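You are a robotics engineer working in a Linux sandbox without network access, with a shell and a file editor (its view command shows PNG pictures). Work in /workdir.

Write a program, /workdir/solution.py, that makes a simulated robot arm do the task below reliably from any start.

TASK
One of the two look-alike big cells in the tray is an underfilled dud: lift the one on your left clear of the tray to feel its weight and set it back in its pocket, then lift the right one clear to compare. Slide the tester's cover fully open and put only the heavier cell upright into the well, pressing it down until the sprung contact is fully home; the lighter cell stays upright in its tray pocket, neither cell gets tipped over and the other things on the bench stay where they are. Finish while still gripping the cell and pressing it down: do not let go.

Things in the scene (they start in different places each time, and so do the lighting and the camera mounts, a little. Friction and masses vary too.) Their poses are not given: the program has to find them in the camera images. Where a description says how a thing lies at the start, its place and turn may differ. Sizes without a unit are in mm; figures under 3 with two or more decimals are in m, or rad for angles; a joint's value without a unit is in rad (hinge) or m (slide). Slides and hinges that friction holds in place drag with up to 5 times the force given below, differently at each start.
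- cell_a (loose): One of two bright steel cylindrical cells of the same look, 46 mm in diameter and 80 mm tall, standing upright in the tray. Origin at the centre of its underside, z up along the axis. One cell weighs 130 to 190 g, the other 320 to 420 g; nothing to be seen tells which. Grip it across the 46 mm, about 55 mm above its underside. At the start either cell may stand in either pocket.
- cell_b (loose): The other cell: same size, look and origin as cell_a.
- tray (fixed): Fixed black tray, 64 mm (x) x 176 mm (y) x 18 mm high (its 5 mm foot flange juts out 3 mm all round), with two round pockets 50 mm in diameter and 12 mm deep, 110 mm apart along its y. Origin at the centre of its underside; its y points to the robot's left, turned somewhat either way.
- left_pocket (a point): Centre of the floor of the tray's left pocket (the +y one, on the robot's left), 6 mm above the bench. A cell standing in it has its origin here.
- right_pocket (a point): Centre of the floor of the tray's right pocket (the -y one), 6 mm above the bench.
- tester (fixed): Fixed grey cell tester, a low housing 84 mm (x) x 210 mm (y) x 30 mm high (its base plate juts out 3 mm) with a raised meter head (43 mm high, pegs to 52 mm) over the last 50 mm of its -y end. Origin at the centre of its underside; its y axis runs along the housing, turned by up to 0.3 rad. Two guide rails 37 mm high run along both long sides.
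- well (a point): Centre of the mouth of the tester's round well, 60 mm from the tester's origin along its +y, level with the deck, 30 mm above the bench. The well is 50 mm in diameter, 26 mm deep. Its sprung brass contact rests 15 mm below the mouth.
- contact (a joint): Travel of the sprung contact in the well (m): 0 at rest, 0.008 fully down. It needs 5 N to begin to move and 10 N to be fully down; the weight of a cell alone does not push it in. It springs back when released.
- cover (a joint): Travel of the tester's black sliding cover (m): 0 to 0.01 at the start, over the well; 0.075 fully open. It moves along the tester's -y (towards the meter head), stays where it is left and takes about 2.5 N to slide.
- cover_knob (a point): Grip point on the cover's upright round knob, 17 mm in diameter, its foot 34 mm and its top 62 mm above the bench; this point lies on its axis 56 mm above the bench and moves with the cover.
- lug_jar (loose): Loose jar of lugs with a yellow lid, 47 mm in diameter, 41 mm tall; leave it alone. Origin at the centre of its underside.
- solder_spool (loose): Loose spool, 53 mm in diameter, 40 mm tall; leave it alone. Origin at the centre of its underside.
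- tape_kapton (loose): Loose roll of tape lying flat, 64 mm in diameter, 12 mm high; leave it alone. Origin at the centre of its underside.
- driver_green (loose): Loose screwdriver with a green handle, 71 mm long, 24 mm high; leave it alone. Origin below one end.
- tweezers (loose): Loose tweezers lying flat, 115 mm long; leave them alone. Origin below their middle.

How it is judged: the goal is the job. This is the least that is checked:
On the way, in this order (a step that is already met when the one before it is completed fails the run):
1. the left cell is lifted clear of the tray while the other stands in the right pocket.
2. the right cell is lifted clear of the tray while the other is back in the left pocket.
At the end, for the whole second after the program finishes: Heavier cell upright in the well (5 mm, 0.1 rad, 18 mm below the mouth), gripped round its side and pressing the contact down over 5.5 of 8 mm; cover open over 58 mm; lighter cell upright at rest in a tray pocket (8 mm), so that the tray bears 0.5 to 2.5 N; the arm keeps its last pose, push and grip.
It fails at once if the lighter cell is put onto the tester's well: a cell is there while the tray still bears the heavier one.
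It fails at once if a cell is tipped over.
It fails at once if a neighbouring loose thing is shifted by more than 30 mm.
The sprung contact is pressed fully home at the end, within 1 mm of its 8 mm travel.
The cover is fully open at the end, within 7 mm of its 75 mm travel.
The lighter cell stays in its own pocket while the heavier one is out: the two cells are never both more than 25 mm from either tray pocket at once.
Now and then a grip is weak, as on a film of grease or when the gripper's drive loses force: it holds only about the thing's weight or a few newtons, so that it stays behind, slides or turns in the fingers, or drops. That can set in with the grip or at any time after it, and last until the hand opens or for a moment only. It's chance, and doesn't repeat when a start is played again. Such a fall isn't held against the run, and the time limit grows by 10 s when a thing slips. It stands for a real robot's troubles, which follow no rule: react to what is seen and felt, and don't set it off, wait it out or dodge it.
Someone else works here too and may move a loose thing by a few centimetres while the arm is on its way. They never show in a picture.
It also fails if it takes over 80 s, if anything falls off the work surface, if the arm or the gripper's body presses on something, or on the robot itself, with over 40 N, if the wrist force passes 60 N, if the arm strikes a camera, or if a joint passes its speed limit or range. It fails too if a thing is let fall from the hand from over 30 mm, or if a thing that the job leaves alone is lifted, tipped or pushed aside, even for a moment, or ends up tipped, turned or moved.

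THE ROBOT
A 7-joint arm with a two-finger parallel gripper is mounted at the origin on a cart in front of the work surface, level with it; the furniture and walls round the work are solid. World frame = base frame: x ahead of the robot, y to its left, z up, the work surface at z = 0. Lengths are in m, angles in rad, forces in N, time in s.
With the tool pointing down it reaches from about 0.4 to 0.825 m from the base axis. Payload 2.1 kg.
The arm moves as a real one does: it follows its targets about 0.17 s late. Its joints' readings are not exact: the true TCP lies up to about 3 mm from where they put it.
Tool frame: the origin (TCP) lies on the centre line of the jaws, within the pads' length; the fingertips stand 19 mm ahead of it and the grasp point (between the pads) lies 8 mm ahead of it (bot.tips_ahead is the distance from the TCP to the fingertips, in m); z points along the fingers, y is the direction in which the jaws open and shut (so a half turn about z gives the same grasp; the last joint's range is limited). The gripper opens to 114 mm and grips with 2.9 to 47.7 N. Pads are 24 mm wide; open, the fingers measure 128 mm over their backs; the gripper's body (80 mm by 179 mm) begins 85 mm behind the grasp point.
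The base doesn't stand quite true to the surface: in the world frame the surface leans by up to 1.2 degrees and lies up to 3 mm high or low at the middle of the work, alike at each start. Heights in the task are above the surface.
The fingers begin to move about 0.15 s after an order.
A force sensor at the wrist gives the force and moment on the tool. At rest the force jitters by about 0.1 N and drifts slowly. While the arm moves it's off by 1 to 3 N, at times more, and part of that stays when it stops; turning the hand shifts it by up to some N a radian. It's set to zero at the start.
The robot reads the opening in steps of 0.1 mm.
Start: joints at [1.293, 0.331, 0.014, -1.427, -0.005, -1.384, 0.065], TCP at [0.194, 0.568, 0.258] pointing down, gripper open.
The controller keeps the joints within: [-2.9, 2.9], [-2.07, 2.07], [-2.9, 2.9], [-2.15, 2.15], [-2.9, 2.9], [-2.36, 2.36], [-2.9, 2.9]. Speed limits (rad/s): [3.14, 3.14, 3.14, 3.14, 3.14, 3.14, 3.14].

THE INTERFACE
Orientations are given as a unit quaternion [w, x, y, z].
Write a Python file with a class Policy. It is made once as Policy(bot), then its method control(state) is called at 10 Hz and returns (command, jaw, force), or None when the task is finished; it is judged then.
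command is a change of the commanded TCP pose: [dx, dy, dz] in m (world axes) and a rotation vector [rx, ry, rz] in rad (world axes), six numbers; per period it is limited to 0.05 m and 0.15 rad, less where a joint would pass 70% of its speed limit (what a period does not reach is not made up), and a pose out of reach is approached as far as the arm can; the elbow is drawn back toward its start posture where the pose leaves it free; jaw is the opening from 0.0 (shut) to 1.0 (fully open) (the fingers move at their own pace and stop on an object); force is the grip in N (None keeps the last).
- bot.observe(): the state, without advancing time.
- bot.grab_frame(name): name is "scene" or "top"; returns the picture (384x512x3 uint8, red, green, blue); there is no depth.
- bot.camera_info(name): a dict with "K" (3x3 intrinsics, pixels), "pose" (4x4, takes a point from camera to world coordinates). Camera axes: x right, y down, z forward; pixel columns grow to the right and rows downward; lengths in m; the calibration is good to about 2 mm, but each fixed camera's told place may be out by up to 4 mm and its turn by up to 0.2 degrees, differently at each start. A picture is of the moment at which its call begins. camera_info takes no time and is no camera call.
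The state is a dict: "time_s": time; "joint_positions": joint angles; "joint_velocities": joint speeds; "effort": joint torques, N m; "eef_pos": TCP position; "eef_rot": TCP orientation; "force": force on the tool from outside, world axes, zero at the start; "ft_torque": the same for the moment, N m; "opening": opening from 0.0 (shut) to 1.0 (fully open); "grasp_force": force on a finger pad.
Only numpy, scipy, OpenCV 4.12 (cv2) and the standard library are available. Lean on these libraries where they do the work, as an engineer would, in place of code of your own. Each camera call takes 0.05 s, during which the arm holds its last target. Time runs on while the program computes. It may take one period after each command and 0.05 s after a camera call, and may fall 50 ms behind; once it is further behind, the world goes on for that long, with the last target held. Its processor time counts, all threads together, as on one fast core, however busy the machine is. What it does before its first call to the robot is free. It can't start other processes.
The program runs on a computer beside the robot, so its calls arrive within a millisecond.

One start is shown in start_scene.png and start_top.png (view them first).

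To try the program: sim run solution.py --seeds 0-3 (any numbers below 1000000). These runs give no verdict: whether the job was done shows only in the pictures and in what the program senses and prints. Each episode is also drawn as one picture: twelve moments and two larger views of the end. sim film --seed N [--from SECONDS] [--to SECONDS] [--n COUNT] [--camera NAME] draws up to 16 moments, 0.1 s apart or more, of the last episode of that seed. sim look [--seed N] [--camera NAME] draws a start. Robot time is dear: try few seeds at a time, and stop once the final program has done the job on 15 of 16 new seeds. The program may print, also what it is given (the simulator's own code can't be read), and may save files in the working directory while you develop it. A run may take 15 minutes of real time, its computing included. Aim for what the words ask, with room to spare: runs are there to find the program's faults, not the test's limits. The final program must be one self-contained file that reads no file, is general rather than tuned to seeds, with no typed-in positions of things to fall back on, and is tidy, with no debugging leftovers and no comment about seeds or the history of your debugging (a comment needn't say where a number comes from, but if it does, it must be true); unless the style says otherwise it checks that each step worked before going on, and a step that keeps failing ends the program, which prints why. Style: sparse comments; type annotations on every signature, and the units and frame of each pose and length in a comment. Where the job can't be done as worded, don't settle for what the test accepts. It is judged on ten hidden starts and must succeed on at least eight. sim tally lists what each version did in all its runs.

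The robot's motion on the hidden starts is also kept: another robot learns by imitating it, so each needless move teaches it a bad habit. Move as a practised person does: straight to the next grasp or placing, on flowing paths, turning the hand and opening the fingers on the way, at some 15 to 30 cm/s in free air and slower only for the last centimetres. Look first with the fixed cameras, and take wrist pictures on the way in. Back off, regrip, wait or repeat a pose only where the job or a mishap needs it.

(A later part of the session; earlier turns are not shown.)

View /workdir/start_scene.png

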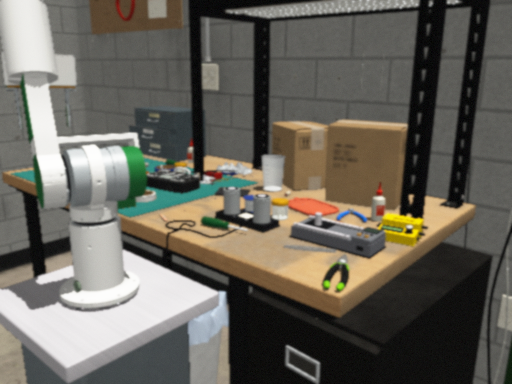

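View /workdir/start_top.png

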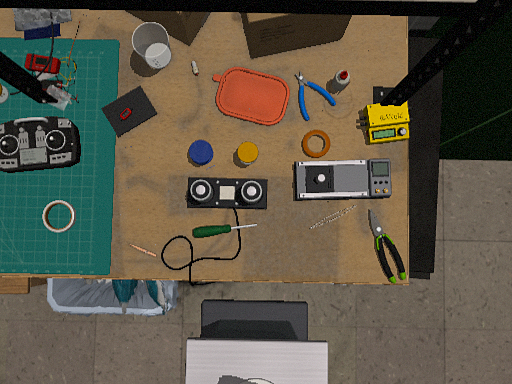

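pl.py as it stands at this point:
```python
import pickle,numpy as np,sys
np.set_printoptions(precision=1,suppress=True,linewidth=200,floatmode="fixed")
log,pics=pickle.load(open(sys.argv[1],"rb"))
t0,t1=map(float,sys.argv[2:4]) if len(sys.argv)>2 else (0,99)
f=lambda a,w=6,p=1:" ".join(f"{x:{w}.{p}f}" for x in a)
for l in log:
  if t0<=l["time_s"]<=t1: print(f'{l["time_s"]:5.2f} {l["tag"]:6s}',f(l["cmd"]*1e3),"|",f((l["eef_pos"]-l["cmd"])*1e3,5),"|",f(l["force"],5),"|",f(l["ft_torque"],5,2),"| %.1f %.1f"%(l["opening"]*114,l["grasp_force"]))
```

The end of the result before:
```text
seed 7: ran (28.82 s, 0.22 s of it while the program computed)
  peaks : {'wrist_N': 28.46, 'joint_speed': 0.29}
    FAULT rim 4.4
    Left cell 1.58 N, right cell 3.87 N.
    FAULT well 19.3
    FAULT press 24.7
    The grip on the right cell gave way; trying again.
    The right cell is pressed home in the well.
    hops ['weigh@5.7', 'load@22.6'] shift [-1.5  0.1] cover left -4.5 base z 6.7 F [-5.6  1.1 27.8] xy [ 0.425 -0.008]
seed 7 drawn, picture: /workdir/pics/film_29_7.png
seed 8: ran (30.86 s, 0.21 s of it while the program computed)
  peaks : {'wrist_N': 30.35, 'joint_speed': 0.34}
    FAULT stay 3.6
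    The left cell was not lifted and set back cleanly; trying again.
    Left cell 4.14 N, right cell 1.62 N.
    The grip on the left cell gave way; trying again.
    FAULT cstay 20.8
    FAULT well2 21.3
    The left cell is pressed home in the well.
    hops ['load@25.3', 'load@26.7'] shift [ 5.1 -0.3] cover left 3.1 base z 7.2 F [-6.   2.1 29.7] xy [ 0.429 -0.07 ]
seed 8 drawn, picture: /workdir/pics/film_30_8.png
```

```bash
cd /workdir; python3 pl.py logs/7.pkl 5.3 7.2; python3 pl.py logs/7.pkl 22.1 28; echo;python3 pl.py logs/8.pkl 3.4 5.6; python3 pl.py logs/8.pkl 19.6 22.3
```

```bash
cd /workdir; python3 pl.py logs/8.pkl 24.8 30
```

```text
 5.32 weigh/set_do   524.4  263.1   81.4 |   0.1   0.1   2.7 |  -0.4  -0.3  -1.3 | -0.01  0.00  0.00 | 45.7 39.9
 5.42 weigh/set_do   524.4  263.1   80.1 |   0.0   0.1   2.3 |   0.0   0.0  -1.3 | -0.02  0.00  0.00 | 45.7 39.9
 5.52 weigh/set_do   524.4  263.1   78.4 |  -0.1  -0.0   2.3 |  -0.2   0.3  -1.0 | -0.02  0.00 -0.02 | 45.7 39.9
 5.62 weigh/set_do   524.4  263.1   76.7 |  -0.1   0.1   3.5 |  -0.6   0.5   4.0 | -0.01  0.05 -0.02 | 45.7 39.9
 5.72 set_do/step_o  524.4  263.1   76.7 |  -0.2   0.3   3.2 |  -0.6   0.1   7.5 | -0.14  0.09 -0.00 | 45.7 39.9
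 5.82 step_o/glide   524.4  263.1   78.1 |  -0.1   1.0   0.9 |  -1.0  -0.2  -0.5 |  0.03  0.05 -0.02 | 45.7 39.9
 5.92 step_o/glide   524.4  263.3   80.7 |  -0.7   0.1  -3.8 |  -0.7   0.2  -1.3 |  0.11  0.04  0.04 | 45.7 39.9
 6.02 step_o/glide   524.3  264.1   83.2 |  -0.8  -0.7  -6.3 |   0.3   0.9  -1.1 |  0.30 -0.09  0.01 | 45.7 39.9
 6.12 step_o/glide   524.1  265.2   83.9 |  -1.8  -1.3  -6.5 |   1.2   0.8  -1.9 |  0.32 -0.33  0.01 | 45.7 39.9
 6.22 step_o/settle  524.1  265.2   83.9 |  -2.3  -0.5  -4.5 |   0.5   0.7  -1.6 |  0.08 -0.21  0.01 | 45.7 39.9
 6.32 step_o/settle  524.1  265.2   83.9 |  -2.3  -1.2  -3.1 |  -0.4  -0.1  -1.1 | -0.01  0.03  0.01 | 45.7 39.9
 6.42 step_o/settle  524.1  265.2   83.9 |  -0.9  -2.2  -2.1 |  -0.2  -0.0  -1.1 | -0.01  0.03 -0.00 | 45.7 39.9
 6.52 step_o/settle  524.1  265.2   83.9 |  -0.4  -2.0  -1.3 |  -0.2  -0.1  -1.2 | -0.00 -0.00  0.01 | 45.7 39.9
 6.62 step_o/settle  524.1  265.2   83.9 |  -0.4  -1.2  -0.9 |   0.1  -0.2  -0.8 | -0.01  0.00  0.01 | 45.7 39.9
 6.72 step_o/settle  524.1  265.2   83.9 |  -0.4  -0.8  -0.7 |   0.1  -0.1  -1.2 | -0.00 -0.01 -0.01 | 45.7 39.9
 6.82 weigh/set_do   524.1  265.2   81.4 |  -0.4  -0.5   1.8 |   0.1  -0.2  -1.2 | -0.03 -0.00 -0.01 | 45.7 39.9
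 6.92 weigh/set_do   524.1  265.2   79.2 |   0.5   0.2   4.0 |   0.0  -0.2  -1.3 | -0.02  0.02 -0.01 | 45.7 39.9
 7.02 weigh/set_do   524.1  265.2   79.2 |   1.5   1.0   4.0 |  -0.2  -0.0  -1.1 | -0.00 -0.01 -0.01 | 45.7 39.9
 7.12 weigh/set_do   524.1  265.2   79.2 |   1.9   1.2   3.5 |  -0.0  -0.2  -1.1 | -0.00 -0.00 -0.00 | 45.7 39.9
22.17 load/insert    424.6   -7.8   91.8 |  -0.0  -0.1   2.4 |  -0.7   0.2  -3.7 | -0.01  0.02  0.00 | 45.5 39.9
22.27 load/insert    424.6   -7.8   90.0 |   0.1  -0.3   2.5 |  -0.4  -0.4  -4.0 | -0.10 -0.01 -0.01 | 45.5 39.9
22.37 load/insert    424.6   -7.8   88.3 |   0.1  -0.7   3.6 |  -0.7  -0.6   6.1 |  0.00  0.03  0.00 | 45.5 40.0
22.47 load/insert    424.6   -7.8   87.7 |   0.3  -1.1   3.9 |  -1.8  -0.5  12.2 |  0.07  0.27  0.00 | 45.5 40.0
22.57 insert/step_o  424.6   -7.8   87.7 |   0.4  -1.5   3.7 |  -2.7   0.2  14.7 |  0.32  0.44  0.02 | 45.5 40.0
22.67 step_o/glide   424.6   -7.8   89.2 |   0.4  -1.6   2.1 |  -2.9   0.1  15.4 |  0.29  0.53  0.03 | 45.5 40.0
22.77 step_o/glide   424.5   -8.0   92.0 |   0.5  -1.3  -0.6 |  -2.4   0.2  15.1 |  0.28  0.41  0.01 | 45.5 40.0
22.87 step_o/glide   424.2   -8.7   94.7 |   0.7  -0.3  -3.0 |  -0.7  -0.1   8.9 |  0.00  0.02 -0.01 | 45.5 40.0
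22.97 step_o/glide   423.6   -9.7   95.4 |   1.2   1.1  -3.5 |  -0.7  -0.1   0.6 |  0.03  0.00  0.02 | 45.5 40.0
23.07 step_o/settle  423.6   -9.7   95.4 |  -0.9   0.8  -3.1 |  -1.0   0.3  -4.1 | -0.05  0.00 -0.01 | 45.5 40.0
23.17 step_o/settle  423.6   -9.7   95.4 |  -1.0   0.3  -2.4 |  -0.7   0.4  -3.8 | -0.00  0.02 -0.00 | 45.5 40.0
23.27 step_o/settle  423.6   -9.7   95.4 |  -0.8   0.2  -1.9 |  -0.3   0.3  -3.9 | -0.01  0.03 -0.00 | 45.5 39.9
23.37 step_o/settle  423.6   -9.7   95.4 |  -0.8   0.0  -1.4 |  -0.5   0.3  -4.0 | -0.01  0.02 -0.00 | 45.5 39.9
23.47 step_o/settle  423.6   -9.7   95.4 |  -0.9  -0.1  -1.2 |  -0.9   0.4  -4.2 | -0.01  0.03 -0.00 | 45.5 40.0
23.57 load/insert    423.6   -9.7   92.8 |  -0.9  -0.1   1.5 |  -0.6   0.3  -4.2 |  0.00  0.02 -0.00 | 45.5 40.0
23.67 load/insert    423.6   -9.7   90.2 |  -0.4  -0.1   4.1 |  -0.6  -0.1  -3.8 | -0.01  0.04  0.01 | 45.5 39.9
23.77 load/insert    423.6   -9.7   90.1 |   1.3  -0.2   3.0 |   0.3   0.4  -4.1 | -0.00 -0.10  0.00 | 45.5 40.0
23.87 load/insert    423.6   -9.7   88.9 |   0.5  -0.1   2.6 |  -0.5   0.2  -4.0 | -0.02  0.04 -0.00 | 45.5 40.0
23.97 load/insert    423.6   -9.7   87.2 |   0.5  -0.2   2.6 |  -0.3   0.2  -4.1 | -0.04  0.00 -0.00 | 45.5 40.0
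24.07 load/insert    423.6   -9.7   85.7 |   0.2  -0.2   2.5 |  -0.6  -0.3  -4.0 | -0.05  0.01 -0.01 | 45.5 40.0
24.17 load/insert    423.6   -9.7   82.1 |   0.1  -0.3   4.1 |  -0.4  -0.4  -3.3 | -0.06  0.00 -0.01 | 45.5 39.9
24.27 load/insert    423.6   -9.7   80.2 |  -0.0  -0.3   3.3 |  -0.2   0.2  -3.4 | -0.09  0.01 -0.01 | 45.5 39.9
24.37 load/insert    423.6   -9.7   77.5 |  -0.0  -0.3   3.5 |  -0.3  -0.2  -3.4 | -0.11 -0.04 -0.01 | 45.5 40.0
24.47 load/insert    423.6   -9.7   75.0 |  -0.0  -0.3   3.6 |  -0.6  -0.5  -0.5 | -0.04 -0.05  0.00 | 45.5 39.9
24.57 insert/press   423.6   -9.7   74.6 |   0.1  -0.2   2.6 |  -0.8   0.1   2.0 | -0.07  0.05 -0.01 | 45.5 39.9
24.67 insert/press   423.6   -9.7   73.1 |   0.1  -0.2   2.7 |  -0.9   0.1   3.2 | -0.07  0.06 -0.00 | 45.5 39.9
24.77 insert/press   423.6   -9.7   71.7 |   0.1  -0.2   2.7 |  -0.8   0.3   4.0 | -0.02  0.04 -0.00 | 46.1 2.9
24.87 let_go/releas  423.7   -9.9   74.4 |   0.0  -0.0  -1.2 |  -0.5   0.3   4.4 |  0.01  0.06  0.00 | 45.5 40.0
24.97 let_go/releas  423.7   -9.9   74.4 |   0.2  -0.0  -1.7 |  -0.6   0.4  -0.2 |  0.00  0.02 -0.01 | 48.6 0.0
25.07 let_go/releas  423.7   -9.9   74.4 |   0.0  -0.1  -1.7 |  -1.0  -0.2   0.3 | -0.02  0.05 -0.00 | 52.4 0.0
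25.17 reach_/glide   424.2   -8.9   77.2 |  -1.1  -1.2  -4.5 |  -0.4   0.3   0.3 | -0.02  0.00 -0.01 | 52.9 0.0
25.27 reach_/glide   424.7   -7.9   80.0 |  -3.2  -2.3  -6.9 |  -0.8   0.2   0.1 | -0.02  0.02 -0.00 | 53.0 0.0
25.37 close_/settle  424.7   -7.9   80.0 |  -3.3  -1.8  -4.5 |  -0.4   0.3   0.6 | -0.00  0.05 -0.01 | 53.0 0.0
25.47 close_/settle  424.7   -7.9   80.0 |  -1.4  -1.3  -2.4 |  -0.4   0.0   0.4 | -0.00  0.04 -0.00 | 53.0 0.0
25.57 close_/settle  424.7   -7.9   80.0 |  -1.0  -1.0  -1.4 |  -0.7   0.2   0.5 | -0.01  0.03  0.00 | 53.0 0.0
25.67 close_/settle  424.7   -7.9   80.0 |  -0.7  -0.8  -1.0 |  -0.7   0.1   0.2 | -0.02  0.03 -0.00 | 53.0 0.0
25.77 close_/settle  424.7   -7.9   80.0 |  -0.6  -0.7  -0.7 |  -0.7   0.1   0.2 | -0.02  0.03 -0.02 | 53.0 0.0
25.87 close_/settle  424.7   -7.9   80.0 |  -0.4  -0.6  -0.6 |  -0.6   0.2   0.0 | -0.02  0.02 -0.02 | 53.0 0.0
25.97 grasp/close_   424.7   -7.9   80.0 |  -0.4  -0.6  -0.5 |  -0.7   0.1   0.0 | -0.01  0.04  0.00 | 53.0 0.0
26.07 grasp/close_   424.7   -7.9   80.0 |  -0.3  -0.3  -0.5 |  -0.6   0.3  -0.0 | -0.01  0.05  0.00 | 50.1 0.0
26.17 grasp/close_   424.7   -7.9   80.0 |  -1.0  -0.4  -0.5 |  -0.9  -0.1  -0.3 | -0.03  0.04  0.01 | 46.0 6.0
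26.27 grasp/close_   424.7   -7.9   80.0 |  -1.0  -0.4  -0.5 |  -0.9   0.1  -0.1 | -0.02  0.04  0.02 | 45.5 40.0
26.37 load/insert    423.7   -8.2   76.3 |   0.1  -0.1   3.3 |  -1.0   0.1   0.2 | -0.07  0.04  0.00 | 45.5 40.0
26.47 insert/press   423.7   -8.2   75.6 |   0.1  -0.0   4.0 |  -1.9  -0.2   1.0 | -0.10  0.25 -0.00 | 45.5 40.0
26.57 insert/press   423.7   -8.2   75.4 |   0.9   0.1   3.0 |  -1.3  -0.5   1.5 | -0.18  0.27 -0.02 | 45.5 40.0
26.67 insert/press   423.7   -8.2   74.3 |   0.9   0.1   2.9 |  -1.0  -1.1   3.1 | -0.24  0.27 -0.03 | 45.5 40.0
26.77 insert/press   423.7   -8.2   73.0 |   0.9   0.1   2.9 |  -1.1  -0.6   3.4 | -0.22  0.23 -0.04 | 45.5 40.0
26.87 insert/press   423.7   -8.2   71.6 |   0.9   0.1   2.8 |  -0.8  -0.3   4.4 | -0.17  0.18 -0.00 | 45.5 40.0
26.97 insert/press   423.7   -8.2   70.0 |   0.9   0.1   2.8 |  -1.0  -0.6   5.1 | -0.16  0.16 -0.02 | 45.5 40.0
27.07 insert/press   423.7   -8.2   68.4 |   0.9   0.1   3.1 |  -1.4   0.1  11.7 | -0.03  0.19 -0.01 | 45.5 40.0
27.17 insert/press   423.7   -8.2   66.9 |   1.0   0.0   4.4 |  -3.8   0.9  20.2 |  0.07  0.81 -0.03 | 45.5 39.9
27.27 insert/press   423.7   -8.2   66.9 |   1.2   0.1   4.3 |  -5.2   0.5  25.0 | -0.14  1.23 -0.03 | 45.5 39.9
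27.37 insert/press   423.7   -8.2   66.9 |   1.2   0.0   4.3 |  -6.0   0.9  27.7 |  0.05  1.40 -0.03 | 45.5 39.9
27.47 insert/press   423.7   -8.2   66.9 |   1.3   0.0   4.3 |  -6.3   1.3  27.8 |  0.11  1.47 -0.02 | 45.5 39.9

 3.41 grasp/close_   426.9  174.2   71.0 |   0.2   0.2  -0.2 |   2.0  -0.6   1.1 | -0.03 -0.03  0.05 | 45.5 40.0
 3.51 weigh/glide    427.2  174.3   74.2 |  -0.0   0.1  -3.4 |   2.3  -0.3   0.9 |  0.04 -0.14  0.03 | 45.5 40.0
 3.61 weigh/glide    427.2  174.4   80.4 |  -1.3  -0.6  -9.6 |   1.7  -0.5  -2.5 |  0.12 -0.42  0.05 | 45.5 40.0
 3.71 weigh/glide    427.2  174.4   88.0 |  -1.3  -0.8 -13.9 |   5.3   0.6  -4.9 |  0.40 -0.82  0.03 | 46.0 40.0
 3.81 weigh/glide    427.2  174.4   98.4 |  -2.8  -1.8 -16.9 |   1.8  -1.3  -4.7 | -0.04 -0.06  0.02 | 46.0 2.4
 3.91 weigh/set_do   427.2  174.4   79.0 |  -1.4  -0.9  10.2 |   3.4  -0.5   0.4 |  0.02 -0.10  0.02 | 46.0 0.3
 4.01 weigh/set_do   427.2  174.4   79.0 |   2.0   0.4   8.7 |   2.9   0.0   1.7 |  0.07 -0.24  0.03 | 46.0 1.8
 4.11 weigh/set_do   427.2  174.4   79.0 |   3.4   2.1   6.9 |   1.8   0.6  11.0 |  0.20  0.28 -0.05 | 46.0 8.4
 4.21 weigh/set_do   427.2  174.4   79.0 |   2.6   4.6   4.6 |   3.5   0.1  -2.6 |  0.02 -0.28  0.01 | 46.0 1.8
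 4.31 weigh/set_do   427.2  174.4   79.0 |  -0.9  -0.2   1.9 |   2.4  -1.1   0.4 | -0.04  0.05  0.03 | 46.0 0.2
 4.41 weigh/set_do   427.2  174.4   76.9 |  -1.0  -0.1   2.8 |   1.5  -0.4   0.6 | -0.03  0.06  0.01 | 46.0 0.0
 4.51 weigh/set_do   427.2  174.4   73.7 |  -0.8  -0.6   4.1 |   1.4  -0.9   0.7 | -0.05  0.10  0.03 | 46.0 0.2
 4.61 weigh/set_do   427.2  174.4   71.8 |  -0.7  -0.7   3.3 |   0.9  -0.7   1.1 | -0.07  0.14  0.02 | 46.0 0.3
 4.71 weigh/set_do   427.2  174.4   69.8 |  -0.7  -0.6   2.8 |   0.9  -0.5   0.9 | -0.07  0.17  0.03 | 46.0 0.4
 4.81 weigh/set_do   427.2  174.4   69.8 |  -0.7  -0.5   0.8 |   1.0  -0.6   0.8 | -0.07  0.20  0.03 | 46.0 0.4
 4.91 let_go/releas  426.5  173.8   70.6 |   0.0   0.1  -0.8 |   1.0  -0.8   1.0 | -0.10  0.21  0.03 | 47.5 0.5
 5.01 let_go/releas  426.5  173.8   70.6 |   0.7   0.3  -1.1 |   1.4  -0.6  -0.1 | -0.02  0.02  0.03 | 50.2 0.0
 5.11 reach_/glide   427.2  174.3   71.0 |   1.4   0.5  -1.5 |   2.0  -0.4   0.1 | -0.01 -0.04  0.04 | 52.6 0.0
 5.21 close_/settle  427.2  174.3   71.0 |  -0.4  -0.2  -1.6 |   1.6  -0.7   0.1 | -0.04  0.01  0.02 | 53.0 0.0
 5.31 close_/settle  427.2  174.3   71.0 |  -0.6  -0.3  -1.6 |   1.7  -0.5   0.0 | -0.03  0.01  0.03 | 53.0 0.0
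 5.41 close_/settle  427.2  174.3   71.0 |  -0.4  -0.3  -1.6 |   1.8  -0.6   0.1 | -0.02  0.01  0.03 | 53.0 0.0
 5.51 close_/settle  427.2  174.3   71.0 |  -0.7  -0.4  -1.7 |   1.8  -0.4   0.2 | -0.01  0.01  0.02 | 53.0 0.0
19.66 reach_/glide   425.1  174.5   83.2 |   2.6  -4.9  24.5 |   1.1   1.1   1.2 |  0.04 -0.06  0.01 | 82.0 0.0
19.76 reach_/glide   425.1  174.5   74.1 |   2.2  -1.2  19.5 |   0.2  -0.6   0.2 |  0.00  0.02  0.00 | 82.0 0.0
19.86 reach_/glide   425.1  174.5   71.0 |   1.5  -0.4  10.8 |   0.5  -0.1   0.1 | -0.01  0.02  0.01 | 82.0 0.0
20.01 close_/settle  425.1  174.5   71.0 |   0.8  -0.9   2.2 |   0.4  -0.2  -0.2 | -0.02  0.02  0.01 | 82.0 0.0
20.11 grasp/close_   425.1  174.5   71.0 |   0.6  -0.6   0.6 |   0.4  -0.4   0.3 | -0.01  0.01  0.02 | 82.0 0.0
20.21 grasp/close_   425.1  174.5   71.0 |   0.4  -0.5   0.1 |   0.6  -0.2  -0.1 | -0.03  0.01 -0.01 | 79.1 0.0
20.31 grasp/close_   425.1  174.5   71.0 |   0.2  -0.4  -0.1 |   0.6  -0.5   0.2 | -0.02 -0.00  0.01 | 67.3 0.0
20.41 grasp/close_   425.1  174.5   71.0 |   0.1  -0.4  -0.3 |   0.5  -0.4   0.1 | -0.03 -0.00 -0.01 | 53.9 0.0
20.51 grasp/close_   425.1  174.5   71.0 |   0.9  -0.5  -0.2 |   1.7  -1.0  -0.7 | -0.11 -0.37 -0.00 | 46.1 6.0
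20.61 grasp/close_   425.1  174.5   71.0 |   1.0  -0.5  -0.2 |   2.3  -0.6  -0.3 | -0.10 -0.40  0.01 | 45.7 39.9
20.71 carry/glide    426.6  174.1   73.9 |  -0.3  -0.3  -3.1 |   2.9  -0.0  -1.1 | -0.00 -0.64 -0.01 | 45.8 22.2
20.81 carry/set_do   430.3  173.8   69.3 |  -4.3  -0.6   1.7 |   3.1   0.1  -1.1 |  0.05 -0.70  0.01 | 45.8 20.5
20.91 let_go/releas  426.0  173.3   71.0 |   0.3   0.2  -0.9 |   1.7  -0.4   2.2 | -0.06 -0.34  0.00 | 45.8 20.5
21.01 let_go/releas  426.0  173.3   71.0 |  -0.8   1.1  -1.3 |   0.2  -0.3   0.2 |  0.02 -0.02 -0.01 | 48.8 0.0
21.11 let_go/releas  426.0  173.3   71.0 |  -1.3   1.8  -1.5 |  -0.0   0.0  -0.2 | -0.00  0.03  0.01 | 52.5 0.0
21.21 close_/settle  426.0  173.3   71.0 |  -0.8   1.0  -1.6 |   0.7  -0.6  -0.1 | -0.03  0.03 -0.00 | 53.0 0.0
21.31 close_/settle  426.0  173.3   71.0 |  -0.7   0.7  -1.3 |   0.4  -0.0   0.1 | -0.00  0.02  0.01 | 53.0 0.0
21.41 close_/settle  426.0  173.3   71.0 |  -0.5   0.3  -1.0 |   0.7  -0.4  -0.1 | -0.02  0.00  0.01 | 53.0 0.0
21.51 close_/settle  426.0  173.3   71.0 |  -0.5   0.4  -0.8 |   0.4  -0.3  -0.2 | -0.01  0.02  0.02 | 53.0 0.0
21.61 grasp/close_   426.0  173.3   71.0 |  -0.4   0.4  -0.6 |   0.4  -0.3  -0.3 | -0.02  0.00  0.01 | 53.0 0.0
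21.71 grasp/close_   426.0  173.3   71.0 |  -0.4   0.3  -0.5 |   0.2  -0.3  -0.2 | -0.01 -0.02  0.01 | 50.1 0.0
21.81 grasp/close_   426.0  173.3   71.0 |   0.1   0.2  -0.5 |   1.6  -0.5  -1.1 | -0.08 -0.18  0.01 | 46.1 6.0
21.91 grasp/close_   426.0  173.3   71.0 |   0.1   0.2  -0.5 |   1.4  -0.4  -1.2 | -0.05 -0.22  0.01 | 45.7 39.9
22.01 carry/glide    426.6  173.3   73.9 |  -0.5   0.3  -3.4 |   1.7  -0.6  -2.7 | -0.07 -0.26 -0.00 | 45.7 39.9
22.11 carry/glide    427.1  173.3   79.9 |  -1.1  -0.1  -8.6 |   3.1   0.1  -5.1 |  0.15 -0.77 -0.01 | 45.7 39.9
22.21 carry/glide    427.4  173.3   87.1 |  -1.4  -0.2 -11.6 |   3.6   0.1  -5.0 |  0.24 -0.85  0.03 | 45.7 40.0
```

```text
24.81 load/insert    433.4  -71.8   97.5 |   0.0  -0.2   2.4 |   0.3  -0.4  -3.8 | -0.04  0.00  0.01 | 45.7 39.9
24.91 load/insert    433.4  -71.8   95.7 |  -0.1  -0.1   2.4 |   0.6  -0.3  -3.7 | -0.03  0.01  0.01 | 45.7 39.9
25.01 load/insert    433.4  -71.8   93.9 |  -0.1  -0.1   2.4 |   0.9  -0.2  -3.7 | -0.03  0.02  0.01 | 45.7 39.9
25.11 load/insert    433.4  -71.8   92.1 |  -0.1  -0.1   3.0 |   0.4   0.2   2.7 |  0.04 -0.03  0.01 | 45.7 39.9
25.21 load/insert    433.4  -71.8   90.9 |  -0.1   0.1   4.0 |  -1.0   0.3  11.5 | -0.01  0.13 -0.00 | 45.7 40.0
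25.31 insert/step_o  433.4  -71.8   90.9 |  -0.1   0.1   4.0 |  -2.6   0.9  17.1 |  0.13  0.53  0.01 | 45.7 40.0
25.41 step_o/glide   433.4  -71.8   92.0 |  -0.1   0.1   2.8 |  -3.5   0.9  18.1 |  0.15  0.64  0.01 | 45.7 40.0
25.51 step_o/glide   433.3  -71.8   94.2 |   0.0   0.1   0.7 |  -3.5   1.2  18.1 |  0.14  0.65  0.02 | 45.7 40.0
25.61 step_o/glide   433.0  -71.6   96.4 |   0.3  -0.1  -1.6 |  -1.4   0.2  12.6 |  0.02  0.19  0.01 | 45.7 40.0
25.71 step_o/glide   432.3  -71.3   98.4 |   1.0  -0.5  -3.4 |   0.2  -0.3   3.6 | -0.13 -0.02  0.01 | 45.7 39.9
25.81 step_o/glide   431.5  -70.8   98.9 |   1.4  -1.4  -3.6 |   1.1  -0.6  -3.6 | -0.06 -0.08  0.01 | 45.7 39.9
25.91 step_o/settle  431.5  -70.8   98.9 |  -0.6  -0.8  -2.8 |   0.4   0.1  -3.8 |  0.01  0.01 -0.00 | 45.7 39.9
26.01 step_o/settle  431.5  -70.8   98.9 |  -0.7  -0.3  -1.9 |   0.7  -0.4  -3.6 | -0.04  0.02  0.02 | 45.7 39.9
26.11 step_o/settle  431.5  -70.8   98.9 |   0.0  -0.1  -1.3 |   0.7  -0.3  -3.9 | -0.03 -0.02  0.01 | 45.7 39.9
26.21 load/insert    431.5  -70.8   96.2 |  -0.3   0.2   1.5 |   0.5  -0.2  -3.9 | -0.03  0.00  0.00 | 45.7 39.9
26.31 load/insert    431.5  -70.8   93.6 |  -0.0   0.0   3.6 |   0.7  -0.2  -4.0 | -0.03  0.00  0.01 | 45.7 39.9
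26.41 load/insert    431.5  -70.8   93.0 |   0.2   0.3   2.8 |   1.0  -0.0  -3.9 | -0.00 -0.03  0.00 | 45.7 39.9
26.51 load/insert    431.5  -70.8   91.7 |   0.1   0.4   3.1 |   0.5   0.3   2.2 |  0.01 -0.01  0.01 | 45.7 39.9
26.61 load/insert    431.5  -70.8   90.6 |   0.1   0.4   3.9 |  -0.2   0.2   9.3 | -0.01 -0.07  0.01 | 45.7 40.0
26.71 insert/step_o  431.5  -70.8   90.6 |   0.2   0.6   3.7 |  -1.5   0.5  14.3 |  0.01  0.23  0.01 | 45.7 40.0
26.81 step_o/glide   431.4  -70.8   92.2 |   0.3   0.6   2.2 |  -2.2   0.8  14.4 |  0.04  0.31 -0.00 | 45.7 40.0
26.91 step_o/glide   431.2  -70.7   95.0 |   0.5   0.6  -0.6 |  -1.8   0.5  12.9 | -0.00  0.20  0.01 | 45.7 40.0
27.01 step_o/glide   430.6  -70.4   97.6 |   1.1   0.3  -3.1 |  -0.3  -0.4   6.5 | -0.15 -0.03  0.00 | 45.7 40.0
27.11 step_o/glide   429.4  -70.0   98.4 |   2.0  -0.6  -3.4 |   1.9  -0.4  -2.5 |  0.03 -0.16  0.02 | 45.7 39.9
27.21 step_o/settle  429.4  -70.0   98.4 |  -0.6  -0.1  -2.7 |   0.8  -0.4  -4.1 | -0.01  0.03 -0.00 | 45.7 39.9
27.31 step_o/settle  429.4  -70.0   98.4 |  -1.5   0.1  -1.9 |   0.6   0.0  -4.2 |  0.01 -0.00  0.01 | 45.7 39.9
27.41 step_o/settle  429.4  -70.0   98.4 |  -0.4  -0.1  -1.3 |   0.8  -0.4  -3.9 | -0.01  0.00  0.01 | 45.7 39.9
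27.51 load/insert    429.4  -70.0   95.8 |   0.1  -0.2   1.5 |   0.5   0.0  -3.9 |  0.01  0.03  0.02 | 45.7 39.9
27.61 load/insert    429.4  -70.0   93.1 |  -0.3  -0.3   3.6 |   0.5  -0.3  -4.1 | -0.05  0.02 -0.00 | 45.7 39.9
27.71 load/insert    429.4  -70.0   92.5 |   0.5  -0.1   2.9 |   0.5  -0.4  -4.2 | -0.02 -0.07  0.01 | 45.7 39.9
27.81 load/insert    429.4  -70.0   91.2 |   0.2   0.1   2.6 |   0.6   0.1  -4.2 | -0.02  0.02  0.01 | 45.7 39.9
27.91 load/insert    429.4  -70.0   89.6 |  -0.1   0.2   2.6 |   0.5  -0.5  -3.7 | -0.03  0.01  0.02 | 45.7 39.9
28.01 load/insert    429.4  -70.0   88.0 |  -0.1  -0.0   2.4 |   0.2   0.2  -4.0 |  0.01  0.02  0.00 | 45.7 39.9
28.11 load/insert    429.4  -70.0   86.2 |  -0.3  -0.4   2.4 |   0.2  -0.2  -4.0 | -0.02  0.04  0.01 | 45.7 39.9
28.21 load/insert    429.4  -70.0   84.5 |  -0.3  -0.4   2.4 |   0.5  -0.4  -3.7 | -0.01  0.01 -0.00 | 45.7 39.9
28.31 load/insert    429.4  -70.0   80.9 |  -0.2  -0.3   4.1 |   0.5  -0.5  -3.7 | -0.00  0.02  0.01 | 45.7 39.9
28.41 load/insert    429.4  -70.0   78.9 |  -0.2  -0.3   3.3 |   0.6  -0.1  -4.2 | -0.03 -0.00 -0.00 | 45.7 39.9
28.51 load/insert    429.4  -70.0   76.2 |  -0.2  -0.2   3.7 |   0.7   0.1   0.4 |  0.06  0.03  0.01 | 45.7 39.9
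28.61 insert/press   429.4  -70.0   75.9 |  -0.2  -0.2   2.6 |   0.6  -0.2   1.9 | -0.02  0.03 -0.01 | 45.7 39.9
28.71 insert/press   429.4  -70.0   74.4 |  -0.2  -0.2   2.7 |   0.4   0.1   2.8 |  0.00  0.03 -0.01 | 45.7 39.9
28.81 insert/press   429.4  -70.0   73.0 |  -0.1  -0.2   2.7 |   0.2  -0.3   3.8 |  0.01  0.10  0.00 | 45.7 39.9
28.91 insert/press   429.4  -70.0   71.4 |  -0.1  -0.2   2.6 |   0.4  -0.1   4.7 |  0.03  0.16  0.01 | 45.7 39.9
29.01 insert/press   429.4  -70.0   69.8 |  -0.1  -0.2   2.7 |   0.3  -0.0   5.8 |  0.03  0.19  0.00 | 45.7 39.9
29.11 insert/press   429.4  -70.0   68.1 |  -0.0  -0.2   3.8 |  -1.7   0.3  16.2 |  0.15  0.67 -0.02 | 45.7 39.9
29.21 insert/press   429.4  -70.0   67.5 |   0.0  -0.2   4.3 |  -3.8   1.3  23.9 |  0.36  1.13 -0.05 | 45.7 39.9
29.31 insert/press   429.4  -70.0   67.5 |   0.0  -0.3   4.3 |  -4.8   1.7  28.6 |  0.50  1.42 -0.04 | 45.7 39.9
29.41 insert/press   429.4  -70.0   67.5 |   0.1  -0.3   4.3 |  -5.2   1.8  29.4 |  0.53  1.53 -0.04 | 45.7 39.9
29.51 insert/press   429.4  -70.0   67.5 |   0.0  -0.3   4.3 |  -5.6   1.8  29.5 |  0.53  1.59 -0.04 | 45.7 39.9
```

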